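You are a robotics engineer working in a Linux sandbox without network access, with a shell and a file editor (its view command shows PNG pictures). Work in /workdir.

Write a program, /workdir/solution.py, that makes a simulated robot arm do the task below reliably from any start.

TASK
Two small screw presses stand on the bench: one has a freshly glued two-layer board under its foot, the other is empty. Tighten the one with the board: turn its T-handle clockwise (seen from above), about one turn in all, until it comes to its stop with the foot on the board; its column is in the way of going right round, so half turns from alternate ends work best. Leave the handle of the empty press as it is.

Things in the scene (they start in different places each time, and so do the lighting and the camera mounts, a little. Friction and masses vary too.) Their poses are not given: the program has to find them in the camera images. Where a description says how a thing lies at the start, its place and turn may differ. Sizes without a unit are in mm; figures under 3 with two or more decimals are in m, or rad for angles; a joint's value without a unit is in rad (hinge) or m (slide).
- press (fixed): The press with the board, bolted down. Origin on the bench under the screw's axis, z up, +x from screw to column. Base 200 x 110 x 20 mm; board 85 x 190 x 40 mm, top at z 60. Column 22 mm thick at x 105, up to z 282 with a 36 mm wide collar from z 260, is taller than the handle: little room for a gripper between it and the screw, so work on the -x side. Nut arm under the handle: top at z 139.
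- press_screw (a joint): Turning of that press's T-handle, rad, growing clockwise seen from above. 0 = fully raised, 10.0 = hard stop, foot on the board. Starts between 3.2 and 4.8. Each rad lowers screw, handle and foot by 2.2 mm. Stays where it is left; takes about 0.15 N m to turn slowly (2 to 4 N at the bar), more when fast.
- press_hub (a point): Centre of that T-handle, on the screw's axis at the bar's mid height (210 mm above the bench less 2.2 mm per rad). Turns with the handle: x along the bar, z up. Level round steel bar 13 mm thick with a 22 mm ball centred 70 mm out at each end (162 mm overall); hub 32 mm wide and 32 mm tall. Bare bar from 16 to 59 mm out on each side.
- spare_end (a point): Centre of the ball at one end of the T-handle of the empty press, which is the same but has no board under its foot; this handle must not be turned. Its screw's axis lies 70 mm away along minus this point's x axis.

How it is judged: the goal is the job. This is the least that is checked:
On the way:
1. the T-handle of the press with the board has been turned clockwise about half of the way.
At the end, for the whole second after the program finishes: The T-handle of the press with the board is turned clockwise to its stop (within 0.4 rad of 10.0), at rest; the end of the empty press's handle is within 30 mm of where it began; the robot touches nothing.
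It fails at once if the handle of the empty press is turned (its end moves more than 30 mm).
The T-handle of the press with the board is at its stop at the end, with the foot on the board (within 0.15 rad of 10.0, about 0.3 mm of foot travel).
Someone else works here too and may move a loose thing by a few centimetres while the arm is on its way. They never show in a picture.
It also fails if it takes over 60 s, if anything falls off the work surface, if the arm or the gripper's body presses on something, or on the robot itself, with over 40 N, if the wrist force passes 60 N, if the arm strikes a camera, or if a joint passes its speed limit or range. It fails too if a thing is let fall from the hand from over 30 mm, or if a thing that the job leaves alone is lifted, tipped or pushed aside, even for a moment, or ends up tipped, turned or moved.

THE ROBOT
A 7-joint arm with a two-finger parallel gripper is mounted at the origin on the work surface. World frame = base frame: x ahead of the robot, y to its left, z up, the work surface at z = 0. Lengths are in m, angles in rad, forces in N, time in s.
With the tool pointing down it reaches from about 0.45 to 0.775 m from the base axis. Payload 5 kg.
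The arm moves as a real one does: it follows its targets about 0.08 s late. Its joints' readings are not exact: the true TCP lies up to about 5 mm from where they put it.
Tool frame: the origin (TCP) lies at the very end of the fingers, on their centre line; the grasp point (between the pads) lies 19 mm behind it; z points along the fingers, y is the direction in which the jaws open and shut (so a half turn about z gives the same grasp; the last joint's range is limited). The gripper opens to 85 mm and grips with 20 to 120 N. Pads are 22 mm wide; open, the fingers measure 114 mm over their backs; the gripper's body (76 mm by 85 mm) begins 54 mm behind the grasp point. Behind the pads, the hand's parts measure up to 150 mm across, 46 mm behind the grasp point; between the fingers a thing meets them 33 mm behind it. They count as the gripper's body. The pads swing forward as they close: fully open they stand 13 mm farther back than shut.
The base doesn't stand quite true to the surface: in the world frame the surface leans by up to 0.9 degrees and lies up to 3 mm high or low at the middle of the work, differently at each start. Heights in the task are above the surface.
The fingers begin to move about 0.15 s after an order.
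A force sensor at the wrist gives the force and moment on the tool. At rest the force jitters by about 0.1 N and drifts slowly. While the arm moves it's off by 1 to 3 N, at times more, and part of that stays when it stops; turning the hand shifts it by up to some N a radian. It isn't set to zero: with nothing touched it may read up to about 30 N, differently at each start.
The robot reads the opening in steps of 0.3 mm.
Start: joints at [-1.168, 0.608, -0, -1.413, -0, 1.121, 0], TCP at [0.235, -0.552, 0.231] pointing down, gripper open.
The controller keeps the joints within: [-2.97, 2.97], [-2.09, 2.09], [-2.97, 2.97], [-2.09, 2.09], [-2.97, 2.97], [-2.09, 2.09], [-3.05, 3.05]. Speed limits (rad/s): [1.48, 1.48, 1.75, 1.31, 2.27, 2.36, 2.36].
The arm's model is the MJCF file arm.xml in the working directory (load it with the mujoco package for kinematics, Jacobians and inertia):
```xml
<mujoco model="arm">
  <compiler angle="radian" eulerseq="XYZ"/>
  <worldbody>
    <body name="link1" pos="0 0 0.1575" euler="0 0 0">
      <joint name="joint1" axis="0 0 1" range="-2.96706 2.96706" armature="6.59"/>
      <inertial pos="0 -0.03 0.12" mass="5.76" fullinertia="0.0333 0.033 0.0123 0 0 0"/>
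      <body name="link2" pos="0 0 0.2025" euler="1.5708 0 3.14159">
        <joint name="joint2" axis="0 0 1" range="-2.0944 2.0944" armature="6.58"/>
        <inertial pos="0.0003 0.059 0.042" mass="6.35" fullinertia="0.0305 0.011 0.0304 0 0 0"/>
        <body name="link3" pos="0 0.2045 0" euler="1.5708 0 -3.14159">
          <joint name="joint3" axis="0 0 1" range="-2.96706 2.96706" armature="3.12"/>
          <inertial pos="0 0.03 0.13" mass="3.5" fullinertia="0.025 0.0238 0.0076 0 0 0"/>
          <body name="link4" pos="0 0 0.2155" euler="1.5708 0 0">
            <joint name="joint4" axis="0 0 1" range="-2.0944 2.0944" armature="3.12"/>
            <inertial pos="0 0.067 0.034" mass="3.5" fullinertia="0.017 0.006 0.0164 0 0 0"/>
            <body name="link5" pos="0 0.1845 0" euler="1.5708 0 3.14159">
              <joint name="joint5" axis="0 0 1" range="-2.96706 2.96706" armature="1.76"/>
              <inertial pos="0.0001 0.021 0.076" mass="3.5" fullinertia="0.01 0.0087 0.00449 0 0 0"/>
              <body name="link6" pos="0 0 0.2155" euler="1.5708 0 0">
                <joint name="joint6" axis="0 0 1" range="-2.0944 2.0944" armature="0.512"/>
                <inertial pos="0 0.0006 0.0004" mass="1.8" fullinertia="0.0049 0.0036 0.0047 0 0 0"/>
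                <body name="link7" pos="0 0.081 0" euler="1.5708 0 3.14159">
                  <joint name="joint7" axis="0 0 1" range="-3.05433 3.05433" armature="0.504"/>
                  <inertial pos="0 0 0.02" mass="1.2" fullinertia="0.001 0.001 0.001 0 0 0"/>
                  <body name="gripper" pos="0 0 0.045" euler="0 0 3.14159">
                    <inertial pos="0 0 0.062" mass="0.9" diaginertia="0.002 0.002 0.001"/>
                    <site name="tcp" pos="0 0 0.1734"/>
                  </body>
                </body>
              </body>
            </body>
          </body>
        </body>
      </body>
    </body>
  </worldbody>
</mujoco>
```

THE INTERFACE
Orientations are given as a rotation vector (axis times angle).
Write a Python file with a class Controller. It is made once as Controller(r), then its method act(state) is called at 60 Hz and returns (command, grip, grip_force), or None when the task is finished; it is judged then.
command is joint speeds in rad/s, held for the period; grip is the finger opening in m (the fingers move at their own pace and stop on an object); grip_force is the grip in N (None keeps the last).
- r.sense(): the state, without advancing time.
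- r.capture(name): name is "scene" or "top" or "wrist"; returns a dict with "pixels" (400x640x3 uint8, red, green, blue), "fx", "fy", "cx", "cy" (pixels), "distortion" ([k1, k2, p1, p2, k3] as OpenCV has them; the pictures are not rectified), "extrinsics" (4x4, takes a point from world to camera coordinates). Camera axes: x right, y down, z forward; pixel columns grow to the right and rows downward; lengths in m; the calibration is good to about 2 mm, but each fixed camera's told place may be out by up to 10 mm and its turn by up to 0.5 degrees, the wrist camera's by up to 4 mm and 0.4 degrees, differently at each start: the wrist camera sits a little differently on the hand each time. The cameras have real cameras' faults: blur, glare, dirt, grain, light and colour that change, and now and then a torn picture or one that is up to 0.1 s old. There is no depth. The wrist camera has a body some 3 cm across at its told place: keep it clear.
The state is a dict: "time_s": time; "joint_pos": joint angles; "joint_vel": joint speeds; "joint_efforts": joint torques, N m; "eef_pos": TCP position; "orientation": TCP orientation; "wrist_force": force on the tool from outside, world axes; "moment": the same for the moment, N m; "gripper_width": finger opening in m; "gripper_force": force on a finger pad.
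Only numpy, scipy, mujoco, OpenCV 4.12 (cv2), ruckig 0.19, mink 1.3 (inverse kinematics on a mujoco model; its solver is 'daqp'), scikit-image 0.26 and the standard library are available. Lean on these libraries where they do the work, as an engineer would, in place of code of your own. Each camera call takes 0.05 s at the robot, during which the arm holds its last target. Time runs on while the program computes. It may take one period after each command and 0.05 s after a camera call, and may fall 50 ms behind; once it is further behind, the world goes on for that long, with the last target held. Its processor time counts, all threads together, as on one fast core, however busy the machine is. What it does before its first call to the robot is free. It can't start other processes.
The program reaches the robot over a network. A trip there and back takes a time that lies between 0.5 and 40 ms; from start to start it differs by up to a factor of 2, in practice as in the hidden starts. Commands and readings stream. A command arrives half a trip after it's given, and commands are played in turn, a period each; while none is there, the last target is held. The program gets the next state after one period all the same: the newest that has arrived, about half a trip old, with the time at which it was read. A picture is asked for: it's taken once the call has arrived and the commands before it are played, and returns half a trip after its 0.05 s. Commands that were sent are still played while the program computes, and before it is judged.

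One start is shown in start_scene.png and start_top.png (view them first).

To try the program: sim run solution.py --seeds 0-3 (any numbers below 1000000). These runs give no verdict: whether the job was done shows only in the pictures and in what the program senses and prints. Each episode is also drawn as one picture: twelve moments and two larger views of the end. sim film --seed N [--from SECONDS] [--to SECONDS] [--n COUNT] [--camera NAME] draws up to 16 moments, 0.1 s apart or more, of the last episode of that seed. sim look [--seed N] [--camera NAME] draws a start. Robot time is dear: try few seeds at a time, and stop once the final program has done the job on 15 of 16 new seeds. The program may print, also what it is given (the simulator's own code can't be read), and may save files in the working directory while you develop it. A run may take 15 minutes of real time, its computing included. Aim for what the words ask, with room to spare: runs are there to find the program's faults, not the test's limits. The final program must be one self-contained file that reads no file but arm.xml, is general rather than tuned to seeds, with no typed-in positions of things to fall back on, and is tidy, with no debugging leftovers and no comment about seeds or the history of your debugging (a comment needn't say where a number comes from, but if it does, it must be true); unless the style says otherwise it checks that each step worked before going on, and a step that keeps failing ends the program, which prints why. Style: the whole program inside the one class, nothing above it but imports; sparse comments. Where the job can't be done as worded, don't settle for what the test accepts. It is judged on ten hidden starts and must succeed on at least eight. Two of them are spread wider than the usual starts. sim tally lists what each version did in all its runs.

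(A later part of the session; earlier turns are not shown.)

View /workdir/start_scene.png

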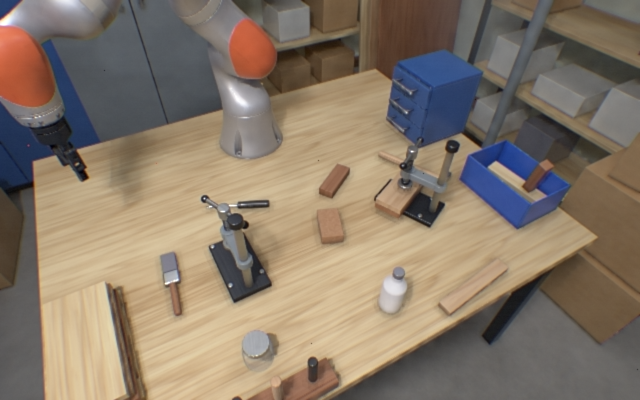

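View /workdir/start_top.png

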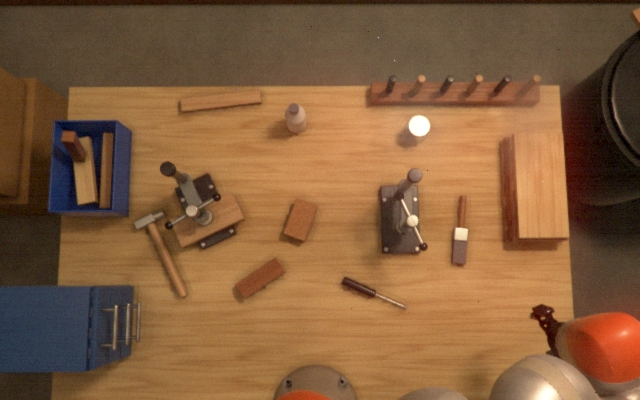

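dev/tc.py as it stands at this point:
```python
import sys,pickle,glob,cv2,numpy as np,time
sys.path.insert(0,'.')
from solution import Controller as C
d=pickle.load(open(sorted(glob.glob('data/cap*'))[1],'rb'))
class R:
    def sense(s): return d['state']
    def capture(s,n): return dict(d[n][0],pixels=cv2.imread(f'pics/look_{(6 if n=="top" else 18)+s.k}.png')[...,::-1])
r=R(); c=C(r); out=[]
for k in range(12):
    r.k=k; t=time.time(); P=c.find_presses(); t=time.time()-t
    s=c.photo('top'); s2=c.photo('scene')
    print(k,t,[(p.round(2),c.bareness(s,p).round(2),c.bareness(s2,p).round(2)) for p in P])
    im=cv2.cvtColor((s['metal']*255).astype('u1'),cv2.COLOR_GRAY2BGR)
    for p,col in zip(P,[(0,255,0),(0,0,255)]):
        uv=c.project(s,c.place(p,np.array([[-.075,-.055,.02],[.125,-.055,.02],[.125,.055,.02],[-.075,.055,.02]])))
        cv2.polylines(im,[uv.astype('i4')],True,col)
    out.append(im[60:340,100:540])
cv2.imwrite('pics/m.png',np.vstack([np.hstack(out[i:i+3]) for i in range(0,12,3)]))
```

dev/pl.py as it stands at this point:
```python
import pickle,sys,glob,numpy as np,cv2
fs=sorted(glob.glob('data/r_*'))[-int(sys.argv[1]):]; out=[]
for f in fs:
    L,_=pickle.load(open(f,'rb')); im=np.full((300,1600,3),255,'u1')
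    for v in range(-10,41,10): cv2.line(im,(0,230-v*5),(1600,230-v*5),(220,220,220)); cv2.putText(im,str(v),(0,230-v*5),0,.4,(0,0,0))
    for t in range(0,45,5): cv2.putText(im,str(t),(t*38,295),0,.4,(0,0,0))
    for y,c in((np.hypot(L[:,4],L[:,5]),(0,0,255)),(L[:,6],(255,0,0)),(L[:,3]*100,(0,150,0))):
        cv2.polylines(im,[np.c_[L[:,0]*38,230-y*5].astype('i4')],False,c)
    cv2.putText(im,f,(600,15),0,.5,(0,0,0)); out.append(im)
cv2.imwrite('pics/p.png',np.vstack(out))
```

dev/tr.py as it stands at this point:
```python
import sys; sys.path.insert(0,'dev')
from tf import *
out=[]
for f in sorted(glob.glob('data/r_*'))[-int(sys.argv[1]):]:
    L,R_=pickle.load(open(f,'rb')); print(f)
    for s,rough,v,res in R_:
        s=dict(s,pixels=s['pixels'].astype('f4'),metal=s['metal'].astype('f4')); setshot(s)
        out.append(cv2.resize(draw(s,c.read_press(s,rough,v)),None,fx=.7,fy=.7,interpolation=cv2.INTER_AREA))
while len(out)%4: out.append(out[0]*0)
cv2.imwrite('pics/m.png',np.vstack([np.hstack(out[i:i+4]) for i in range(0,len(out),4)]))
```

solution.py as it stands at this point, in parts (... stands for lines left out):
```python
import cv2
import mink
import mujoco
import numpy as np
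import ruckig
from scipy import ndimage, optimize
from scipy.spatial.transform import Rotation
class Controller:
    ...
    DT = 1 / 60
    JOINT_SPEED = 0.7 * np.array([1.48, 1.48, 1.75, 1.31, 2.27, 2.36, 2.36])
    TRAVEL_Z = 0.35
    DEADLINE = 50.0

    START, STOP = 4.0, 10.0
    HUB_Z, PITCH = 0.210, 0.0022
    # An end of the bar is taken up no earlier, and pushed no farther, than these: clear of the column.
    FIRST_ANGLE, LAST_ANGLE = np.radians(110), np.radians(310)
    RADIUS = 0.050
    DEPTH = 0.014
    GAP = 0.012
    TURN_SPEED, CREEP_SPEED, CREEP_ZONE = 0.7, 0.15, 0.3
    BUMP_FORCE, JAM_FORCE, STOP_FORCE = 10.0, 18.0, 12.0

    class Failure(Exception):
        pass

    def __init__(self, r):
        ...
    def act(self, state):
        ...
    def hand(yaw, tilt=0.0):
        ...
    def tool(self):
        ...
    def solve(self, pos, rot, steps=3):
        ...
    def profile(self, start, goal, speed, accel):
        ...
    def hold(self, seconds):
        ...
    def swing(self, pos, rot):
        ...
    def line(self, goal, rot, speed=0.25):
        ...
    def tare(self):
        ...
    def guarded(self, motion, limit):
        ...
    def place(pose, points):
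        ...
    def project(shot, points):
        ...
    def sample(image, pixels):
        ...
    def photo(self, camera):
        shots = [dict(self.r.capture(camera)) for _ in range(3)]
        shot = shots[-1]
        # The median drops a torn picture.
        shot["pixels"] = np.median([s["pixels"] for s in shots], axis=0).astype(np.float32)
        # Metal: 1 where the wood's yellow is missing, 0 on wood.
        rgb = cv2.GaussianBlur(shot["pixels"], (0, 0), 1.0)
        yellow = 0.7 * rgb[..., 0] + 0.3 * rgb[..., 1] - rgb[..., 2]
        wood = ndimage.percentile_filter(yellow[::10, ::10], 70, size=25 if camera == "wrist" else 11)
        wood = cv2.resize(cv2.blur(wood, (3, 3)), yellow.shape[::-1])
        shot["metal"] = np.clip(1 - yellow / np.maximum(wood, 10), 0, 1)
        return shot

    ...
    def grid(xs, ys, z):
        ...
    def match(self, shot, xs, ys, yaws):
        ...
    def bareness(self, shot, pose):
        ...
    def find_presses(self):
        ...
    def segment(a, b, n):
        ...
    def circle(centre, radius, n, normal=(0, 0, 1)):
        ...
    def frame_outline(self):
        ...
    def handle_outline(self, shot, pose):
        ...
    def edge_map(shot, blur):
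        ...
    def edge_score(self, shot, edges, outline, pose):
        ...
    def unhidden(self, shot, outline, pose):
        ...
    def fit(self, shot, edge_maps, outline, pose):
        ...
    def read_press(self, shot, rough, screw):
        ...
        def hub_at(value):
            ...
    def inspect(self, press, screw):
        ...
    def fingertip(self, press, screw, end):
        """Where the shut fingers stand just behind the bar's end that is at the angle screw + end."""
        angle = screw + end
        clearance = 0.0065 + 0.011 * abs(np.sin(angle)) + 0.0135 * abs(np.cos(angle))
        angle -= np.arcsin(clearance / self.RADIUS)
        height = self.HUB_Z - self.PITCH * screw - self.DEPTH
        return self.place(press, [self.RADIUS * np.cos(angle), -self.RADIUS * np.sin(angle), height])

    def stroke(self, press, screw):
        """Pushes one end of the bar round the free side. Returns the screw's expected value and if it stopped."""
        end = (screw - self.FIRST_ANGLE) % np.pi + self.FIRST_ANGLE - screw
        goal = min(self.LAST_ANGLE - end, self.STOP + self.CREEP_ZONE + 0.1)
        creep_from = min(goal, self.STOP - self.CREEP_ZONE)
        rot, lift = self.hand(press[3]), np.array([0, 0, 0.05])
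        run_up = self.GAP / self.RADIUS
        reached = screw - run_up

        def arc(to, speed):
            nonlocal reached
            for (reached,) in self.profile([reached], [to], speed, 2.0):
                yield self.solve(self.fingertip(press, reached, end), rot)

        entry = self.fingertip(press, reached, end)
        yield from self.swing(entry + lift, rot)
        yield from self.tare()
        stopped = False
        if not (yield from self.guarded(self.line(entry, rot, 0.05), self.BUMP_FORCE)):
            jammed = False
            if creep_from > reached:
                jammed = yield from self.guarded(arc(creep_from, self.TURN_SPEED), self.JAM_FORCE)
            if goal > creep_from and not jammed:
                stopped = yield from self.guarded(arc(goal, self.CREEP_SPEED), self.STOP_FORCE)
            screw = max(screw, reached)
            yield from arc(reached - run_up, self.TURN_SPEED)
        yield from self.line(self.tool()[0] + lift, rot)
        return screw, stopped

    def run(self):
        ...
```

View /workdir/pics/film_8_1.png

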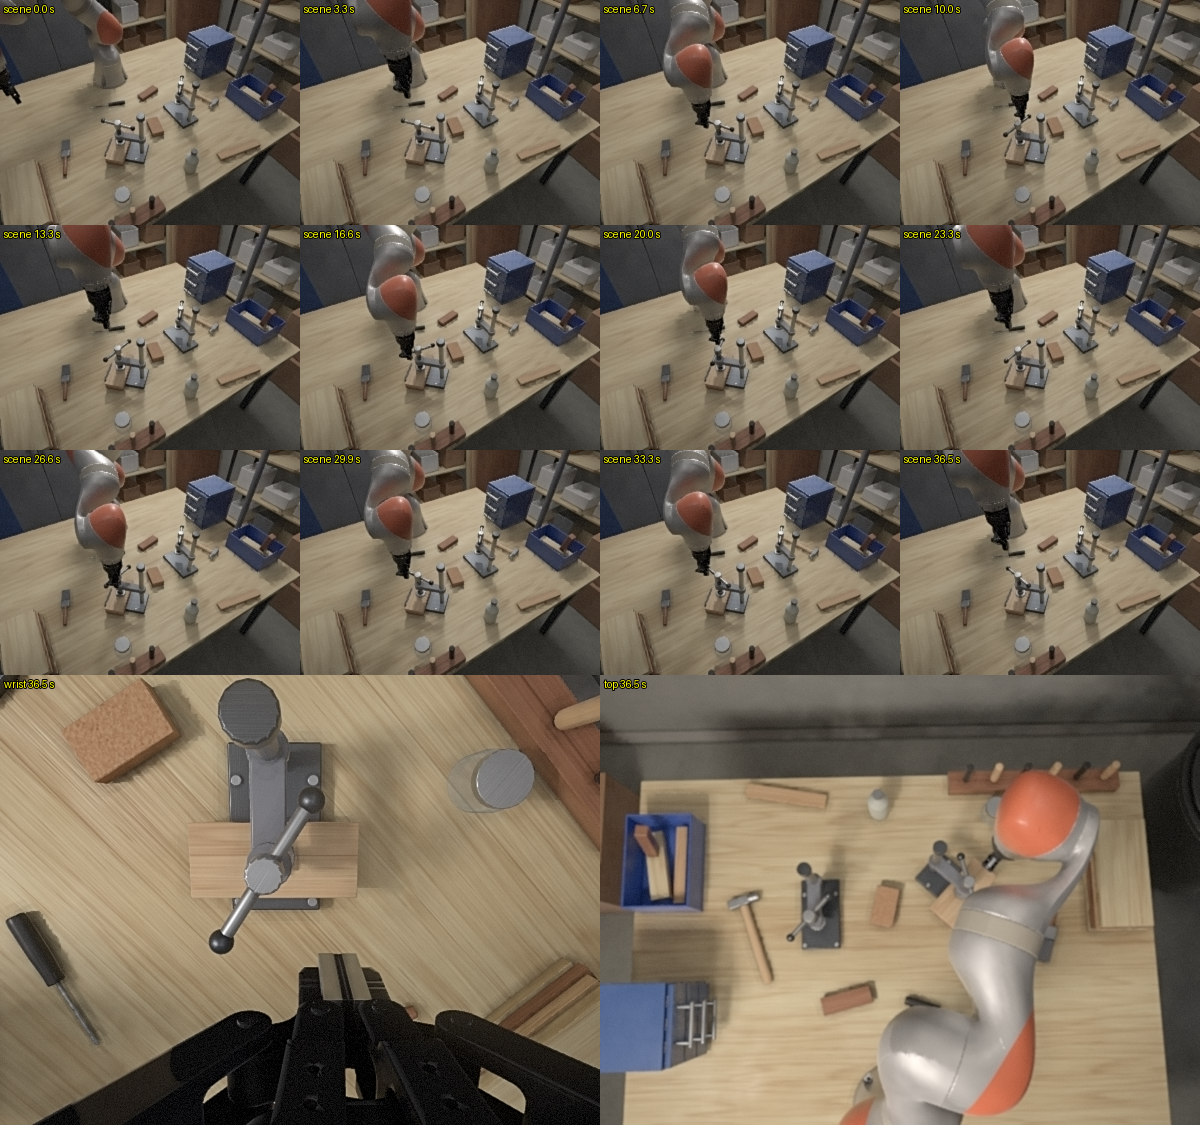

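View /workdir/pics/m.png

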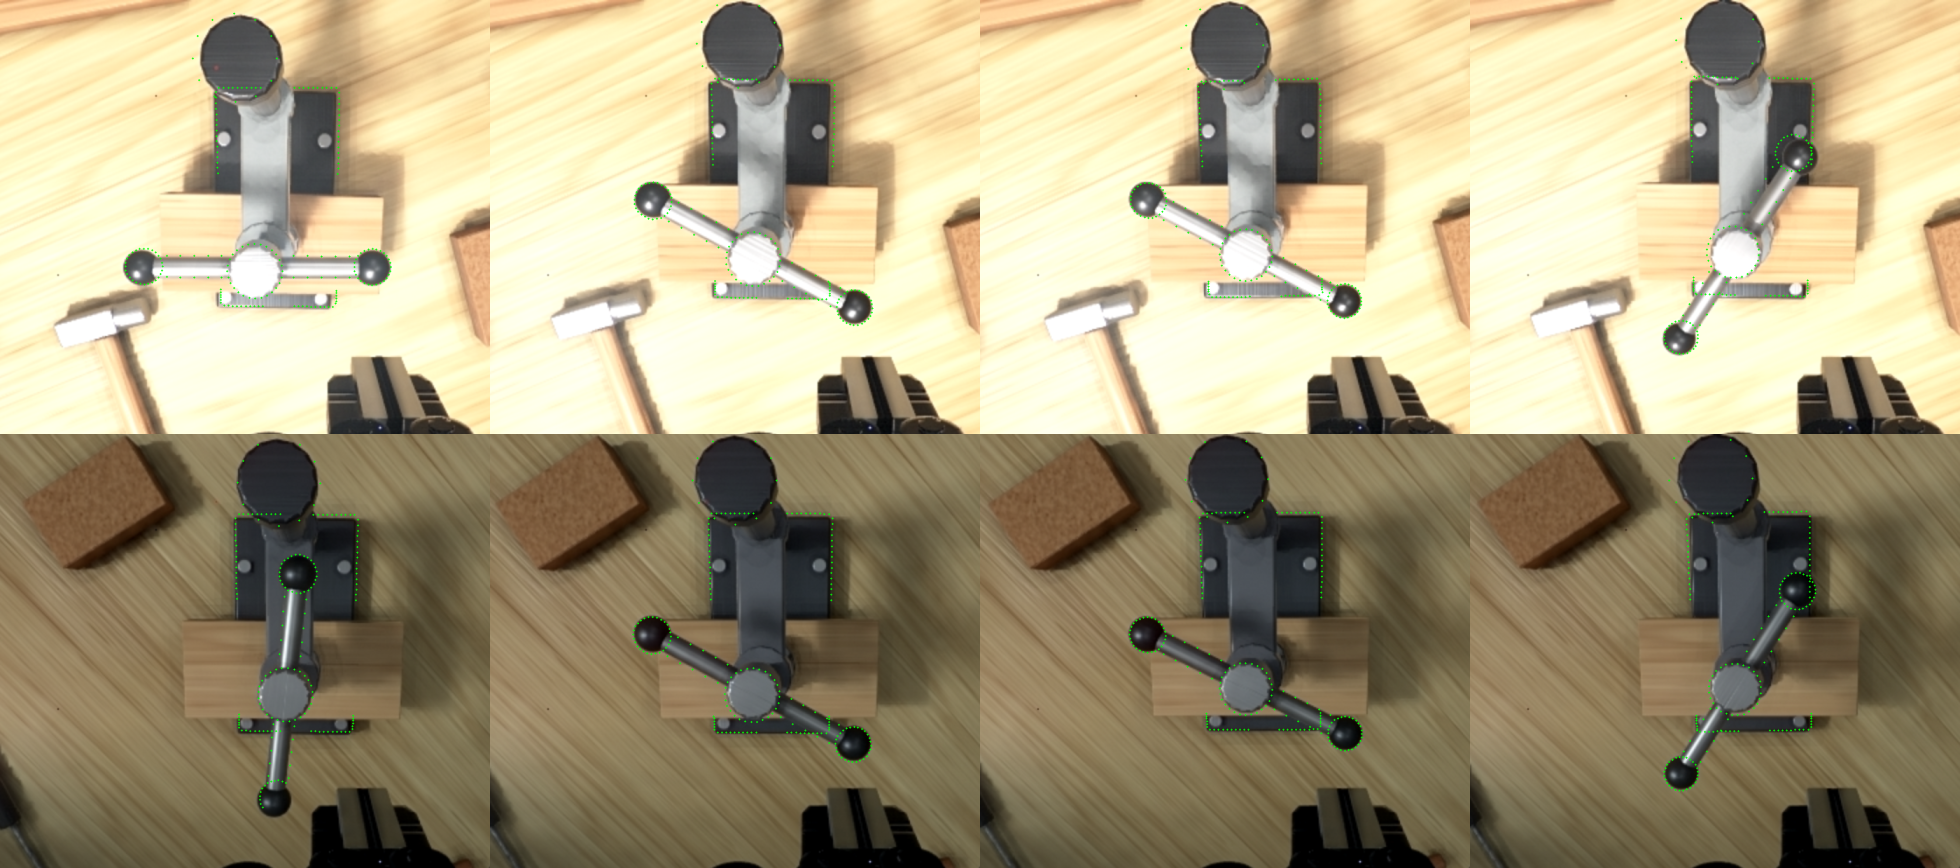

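```bash
cd /workdir; cat > dev/lag.py <<'E'
import pickle,glob,sys,numpy as np
from scipy.spatial.transform import Rotation as Ro
for f in sorted(glob.glob('data/r_*'))[-int(sys.argv[1]):]:
    L,R=pickle.load(open(f,'rb')); res=[r[3] for r in R if r[3]]; p=np.median([r[0] for r in res],0)
    P=Ro.from_rotvec([0,0,-p[3]]).apply(L[:,1:4]-p[:3]); psi=np.arctan2(-P[:,1],P[:,0])%(2*np.pi); r=np.hypot(P[:,0],P[:,1])
    F=np.hypot(L[:,4],L[:,5]); low=(P[:,2]<0.2)
    idx=np.flatnonzero(low); segs=np.split(idx,np.flatnonzero(np.diff(idx)>1)+1); o=[]
    for k,g in enumerate(segs):
        if k+1>=len(res) or not (F[g]>2.2).any(): continue
        for i,v in((g[np.argmax(F[g]>2.2)],res[k][1]),(g[psi[g].argmax()],res[k+1][1])):
            d=(v-psi[i]+1)%np.pi-1; o.append('%3.0f:%4.1f'%(np.degrees(psi[i]+d),r[i]*np.sin(d)*1000-6.5))
    print(f[-10:],'  '.join(o),' Fpush max %.1f'%np.percentile(F[low],97))
E
python dev/lag.py 2
python - <<'E'
s=open('solution.py').read()
s=s.replace("0.011 * abs(np.sin(angle)) + 0.0135 * abs(np.cos(angle))","np.hypot(0.011 * np.sin(angle), 0.009 * np.cos(angle))")
s=s.replace("GAP = 0.012","RUN_UP = 0.4").replace("        run_up = self.GAP / self.RADIUS\n","").replace("run_up","self.RUN_UP")
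s=s.replace('''        shot["metal"] = np.clip(1 - yellow / np.maximum(wood, 10), 0, 1)
''','''        not_burnt_out = np.clip((235 - rgb[..., 2]) / 40, 0, 1)
        shot["metal"] = np.clip(1 - yellow / np.maximum(wood, 10), 0, 1) * not_burnt_out
''')
open('solution.py','w').write(s)
E
python dev/tc.py | cut -c1-200
cat solution.py dev/wrap.py > dev/run.py; sim run dev/run.py --seeds 3-4;  sim run dev/run.py --seeds 8-9; sim run dev/run.py --seeds 11; python dev/lag.py 5; python dev/pl.py 5; python dev/tr.py 5 > /dev/null
```

View /workdir/pics/m.png

View /workdir/pics/p.png

```text
228110.pkl 270: 6.0  298: 7.0  118:14.6  299: 7.9  119:15.6  211: 8.8  Fpush max 5.1
235472.pkl 185:15.3  299: 6.7  119:15.3  297: 6.9  117:15.5  214:14.2  Fpush max 5.4
0 0.2515711784362793 [(array([ 0.59,  0.21,  0.  , -0.37]), np.float32(0.15), np.float32(0.03)), (array([ 0.55, -0.12,  0.  ,  0.37]), np.float32(0.87), np.float32(0.97))]
1 0.28961968421936035 [(array([ 0.58, -0.18,  0.  ,  0.86]), np.float32(0.0), np.float32(0.29)), (array([0.5 , 0.21, 0.  , 0.12]), np.float32(0.82), np.float32(0.67))]
2 0.29111766815185547 [(array([ 0.5 ,  0.21,  0.  , -0.12]), np.float32(0.27), np.float32(0.1)), (array([ 0.55, -0.17,  0.  , -0.24]), np.float32(0.83), np.float32(0.91))]
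3 0.2948648929595947 [(array([ 0.44, -0.16,  0.  , -0.12]), np.float32(0.0), np.float32(0.23)), (array([ 0.55,  0.19,  0.  , -0.24]), np.float32(0.78), np.float32(0.47))]
4 0.29236292839050293 [(array([ 0.66,  0.2 ,  0.  , -0.12]), np.float32(0.01), np.float32(0.0)), (array([ 0.51, -0.22,  0.  , -0.12]), np.float32(0.75), np.float32(0.27))]
5 0.29360246658325195 [(array([ 0.51, -0.2 ,  0.  , -0.37]), np.float32(0.01), np.float32(0.21)), (array([ 0.58,  0.24,  0.  , -0.61]), np.float32(1.0), np.float32(0.68))]
6 0.31549501419067383 [(array([0.52, 0.21, 0.  , 0.37]), np.float32(0.0), np.float32(0.0)), (array([ 0.55, -0.14,  0.  , -0.12]), np.float32(0.85), np.float32(0.19))]
7 0.3032076358795166 [(array([ 0.56, -0.23,  0.  , -0.37]), np.float32(0.0), np.float32(0.2)), (array([ 0.56,  0.26,  0.  , -0.12]), np.float32(0.84), np.float32(0.15))]
8 0.2796351909637451 [(array([0.54, 0.18, 0.  , 0.12]), np.float32(0.54), np.float32(0.24)), (array([ 0.55, -0.16,  0.  , -0.37]), np.float32(0.9), np.float32(1.0))]
9 0.2218003273010254 [(array([ 0.43, -0.24,  0.  ,  0.37]), np.float32(0.0), np.float32(0.25)), (array([ 0.53,  0.22,  0.  , -0.12]), np.float32(0.78), np.float32(0.88))]
10 0.22526311874389648 [(array([ 0.53,  0.13,  0.  , -0.61]), np.float32(0.02), np.float32(0.57)), (array([ 0.54, -0.22,  0.  ,  0.12]), np.float32(0.88), np.float32(0.63))]
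11 0.21862053871154785 [(array([ 0.6 ,  0.2 ,  0.  , -0.61]), np.float32(0.0), np.float32(0.0)), (array([ 0.47, -0.15,  0.  , -0.24]), np.float32(0.98), np.float32(0.99))]
seed 3: ran (35.38 s, 0.72 s of it while the program computed)
  peaks (forces smoothed over 0.04 s; joint_speed as a share of its limit): {'wrist_N': 16.42, 'joint_speed': 0.7}
  printed:
      read [ 0.4361 -0.1767 -0.0032  0.0487] screw 3.409 off [-0.4  0.8  0.2] scores 0.71 0.49 [0.47 0.25 0.23] bare 0.20
      read [ 0.4357 -0.1765 -0.0101  0.0398] screw 5.452 off [-1.5  1.5  5.4] scores 0.73 0.48 [0.58 0.38 0.38] bare 0.16
    Turned from 3.41 to 5.45 rad
      read [ 0.4334 -0.1772  0.0008  0.0419] screw 8.569 off [ 1.3  2.1 -1.6] scores 0.74 0.45 [0.57 0.36 0.26] bare 0.20
    Turned from 5.45 to 8.57 rad
      read [ 0.4343 -0.1787 -0.0052  0.0571] screw 10.037 off [ 0.8  2.4 -5.9] scores 0.72 0.47 [0.48 0.24 0.23] bare 0.21
    Turned from 8.57 to 10.04 rad, stop felt
    data/r_1799217355936.pkl
seed 4: ran (34.73 s, 0.6 s of it while the program computed)
  peaks (forces smoothed over 0.04 s; joint_speed as a share of its limit): {'wrist_N': 16.2, 'joint_speed': 0.7}
  printed:
      read [ 0.6613  0.2064 -0.0034 -0.0813] screw 4.106 off [-0.1  0.8 -0.1] scores 0.71 0.60 [0.41 0.22 0.2 ] bare 0.13
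      read [ 0.6618  0.2063 -0.0022 -0.0843] screw 5.369 off [ 1.6 -1.2  4.8] scores 0.71 0.59 [0.52 0.31 0.24] bare 0.13
    Turned from 4.11 to 5.37 rad
      read [ 0.6617  0.2063 -0.0024 -0.0826] screw 8.587 off [ 1.5 -1.4  4.1] scores 0.73 0.56 [0.52 0.32 0.24] bare 0.14
    Turned from 5.37 to 8.59 rad
      read [ 0.6619  0.2061 -0.0039 -0.0821] screw 10.000 off [1.5 0.2 3.1] scores 0.71 0.62 [0.47 0.29 0.22] bare 0.13
    Turned from 8.59 to 10.00 rad, stop felt
    data/r_1799217359305.pkl
seed 3 drawn, picture: /workdir/pics/film_10_3.png
seed 4 drawn, picture: /workdir/pics/film_10_4.png
2 run
seed 8: ran (34.8 s, 0.63 s of it while the program computed)
  peaks (forces smoothed over 0.04 s; joint_speed as a share of its limit): {'wrist_N': 16.27, 'joint_speed': 0.7}
  printed:
      read [0.4794 0.1611 0.0024 0.0738] screw 3.973 off [2.2 0.3 0.3] scores 0.74 0.53 [0.55 0.29 0.27] bare 0.00
      read [0.4794 0.1614 0.0029 0.073 ] screw 5.444 off [ 1.1  0.8 -1.1] scores 0.69 0.56 [0.59 0.38 0.37] bare 0.00
    Turned from 3.97 to 5.44 rad
      read [0.479  0.1616 0.0021 0.0736] screw 8.560 off [1.1 0.2 0.2] scores 0.72 0.59 [0.58 0.36 0.36] bare 0.00
    Turned from 5.44 to 8.56 rad
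      read [0.4785 0.161  0.0017 0.079 ] screw 10.006 off [ 1.5  1.2 -0.5] scores 0.72 0.57 [0.52 0.29 0.3 ] bare 0.00
    Turned from 8.56 to 10.01 rad, stop felt
    data/r_1799217419734.pkl
seed 9: ran (52.17 s, 0.62 s of it while the program computed)
  peaks (forces smoothed over 0.04 s; joint_speed as a share of its limit): {'wrist_N': 16.61, 'joint_speed': 0.69}
  printed:
      read [ 0.446  -0.2689  0.0047  0.527 ] screw 3.966 off [-2.   6.8 -0.7] scores 0.77 0.45 [0.55 0.38 0.21] bare 0.36
      read [ 0.4427 -0.2637  0.0029  0.4646] screw 5.443 off [1.1 2.3 2. ] scores 0.71 0.55 [0.59 0.41 0.25] bare 0.30
    Turned from 3.97 to 5.44 rad
      read [ 0.4427 -0.2638  0.0045  0.4677] screw 8.645 off [0.9 1.  1.2] scores 0.71 0.55 [0.6  0.34 0.25] bare 0.29
    Turned from 5.44 to 8.64 rad
      read [ 0.4436 -0.2654  0.0027  0.4893] screw 10.105 off [-0.6 -1.5  1.1] scores 0.73 0.57 [0.42 0.33 0.24] bare 0.22
    Turned from 8.64 to 10.11 rad, stop felt
      read [ 0.4435 -0.2662  0.0009  0.4911] screw 10.117 off [-1.6 -1.1 -0.3] scores 0.72 0.58 [0.41 0.24 0.27] bare 0.23
    Turned from 10.11 to 10.12 rad, stop felt
      read [ 0.4425 -0.2635  0.0023  0.4618] screw 9.998 off [1.8 1.1 1.1] scores 0.71 0.60 [0.49 0.26 0.24] bare 0.19
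    Turned from 10.12 to 10.00 rad, stop felt
    data/r_1799217449786.pkl
seed 8 drawn, picture: /workdir/pics/film_12_8.png
seed 9 drawn, picture: /workdir/pics/film_12_9.png
2 run
seed 11: ran (34.88 s, 0.55 s of it while the program computed)
  peaks (forces smoothed over 0.04 s; joint_speed as a share of its limit): {'wrist_N': 16.91, 'joint_speed': 0.7}
  printed:
      read [ 0.5999  0.2029 -0.005  -0.5683] screw 4.197 off [-0.1 -0.4  1.7] scores 0.76 0.54 [0.54 0.26 0.22] bare 0.06
      read [ 0.6009  0.2012  0.0017 -0.5677] screw 5.393 off [-0.9  1.6 -5.3] scores 0.72 0.48 [0.5  0.24 0.27] bare 0.00
    Turned from 4.20 to 5.39 rad
      read [ 0.601   0.2009  0.003  -0.5668] screw 8.525 off [-0.9  2.  -8.2] scores 0.73 0.48 [0.51 0.28 0.27] bare 0.00
    Turned from 5.39 to 8.52 rad
      read [ 0.6     0.2027 -0.0054 -0.5698] screw 10.000 off [ 0.4 -0.1  1. ] scores 0.74 0.50 [0.48 0.24 0.2 ] bare 0.00
    Turned from 8.52 to 10.00 rad, stop felt
    data/r_1799217504841.pkl
seed 11 drawn, picture: /workdir/pics/film_13_11.png
1 run
355936.pkl 195:14.1  312:11.7  132:13.2  311:11.9  131:13.4  215:12.1  Fpush max 5.4
359305.pkl 235:14.4  308:11.1  128:13.3  312:11.4  132:13.8  213:13.6  Fpush max 5.4
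419734.pkl 228:12.5  312:10.7  132:15.5  310:10.7  130:15.5  213:12.8  Fpush max 5.2
449786.pkl 227:12.7  312:14.1  132:10.3  315:14.4  135:10.9  219:14.3  219:15.9  220:15.0  220:16.6  213: 9.3  Fpush max 11.9
504841.pkl 240: 6.8  309: 9.5  129:15.5  308: 9.3  128:15.5  213: 8.9  Fpush max 5.4
```

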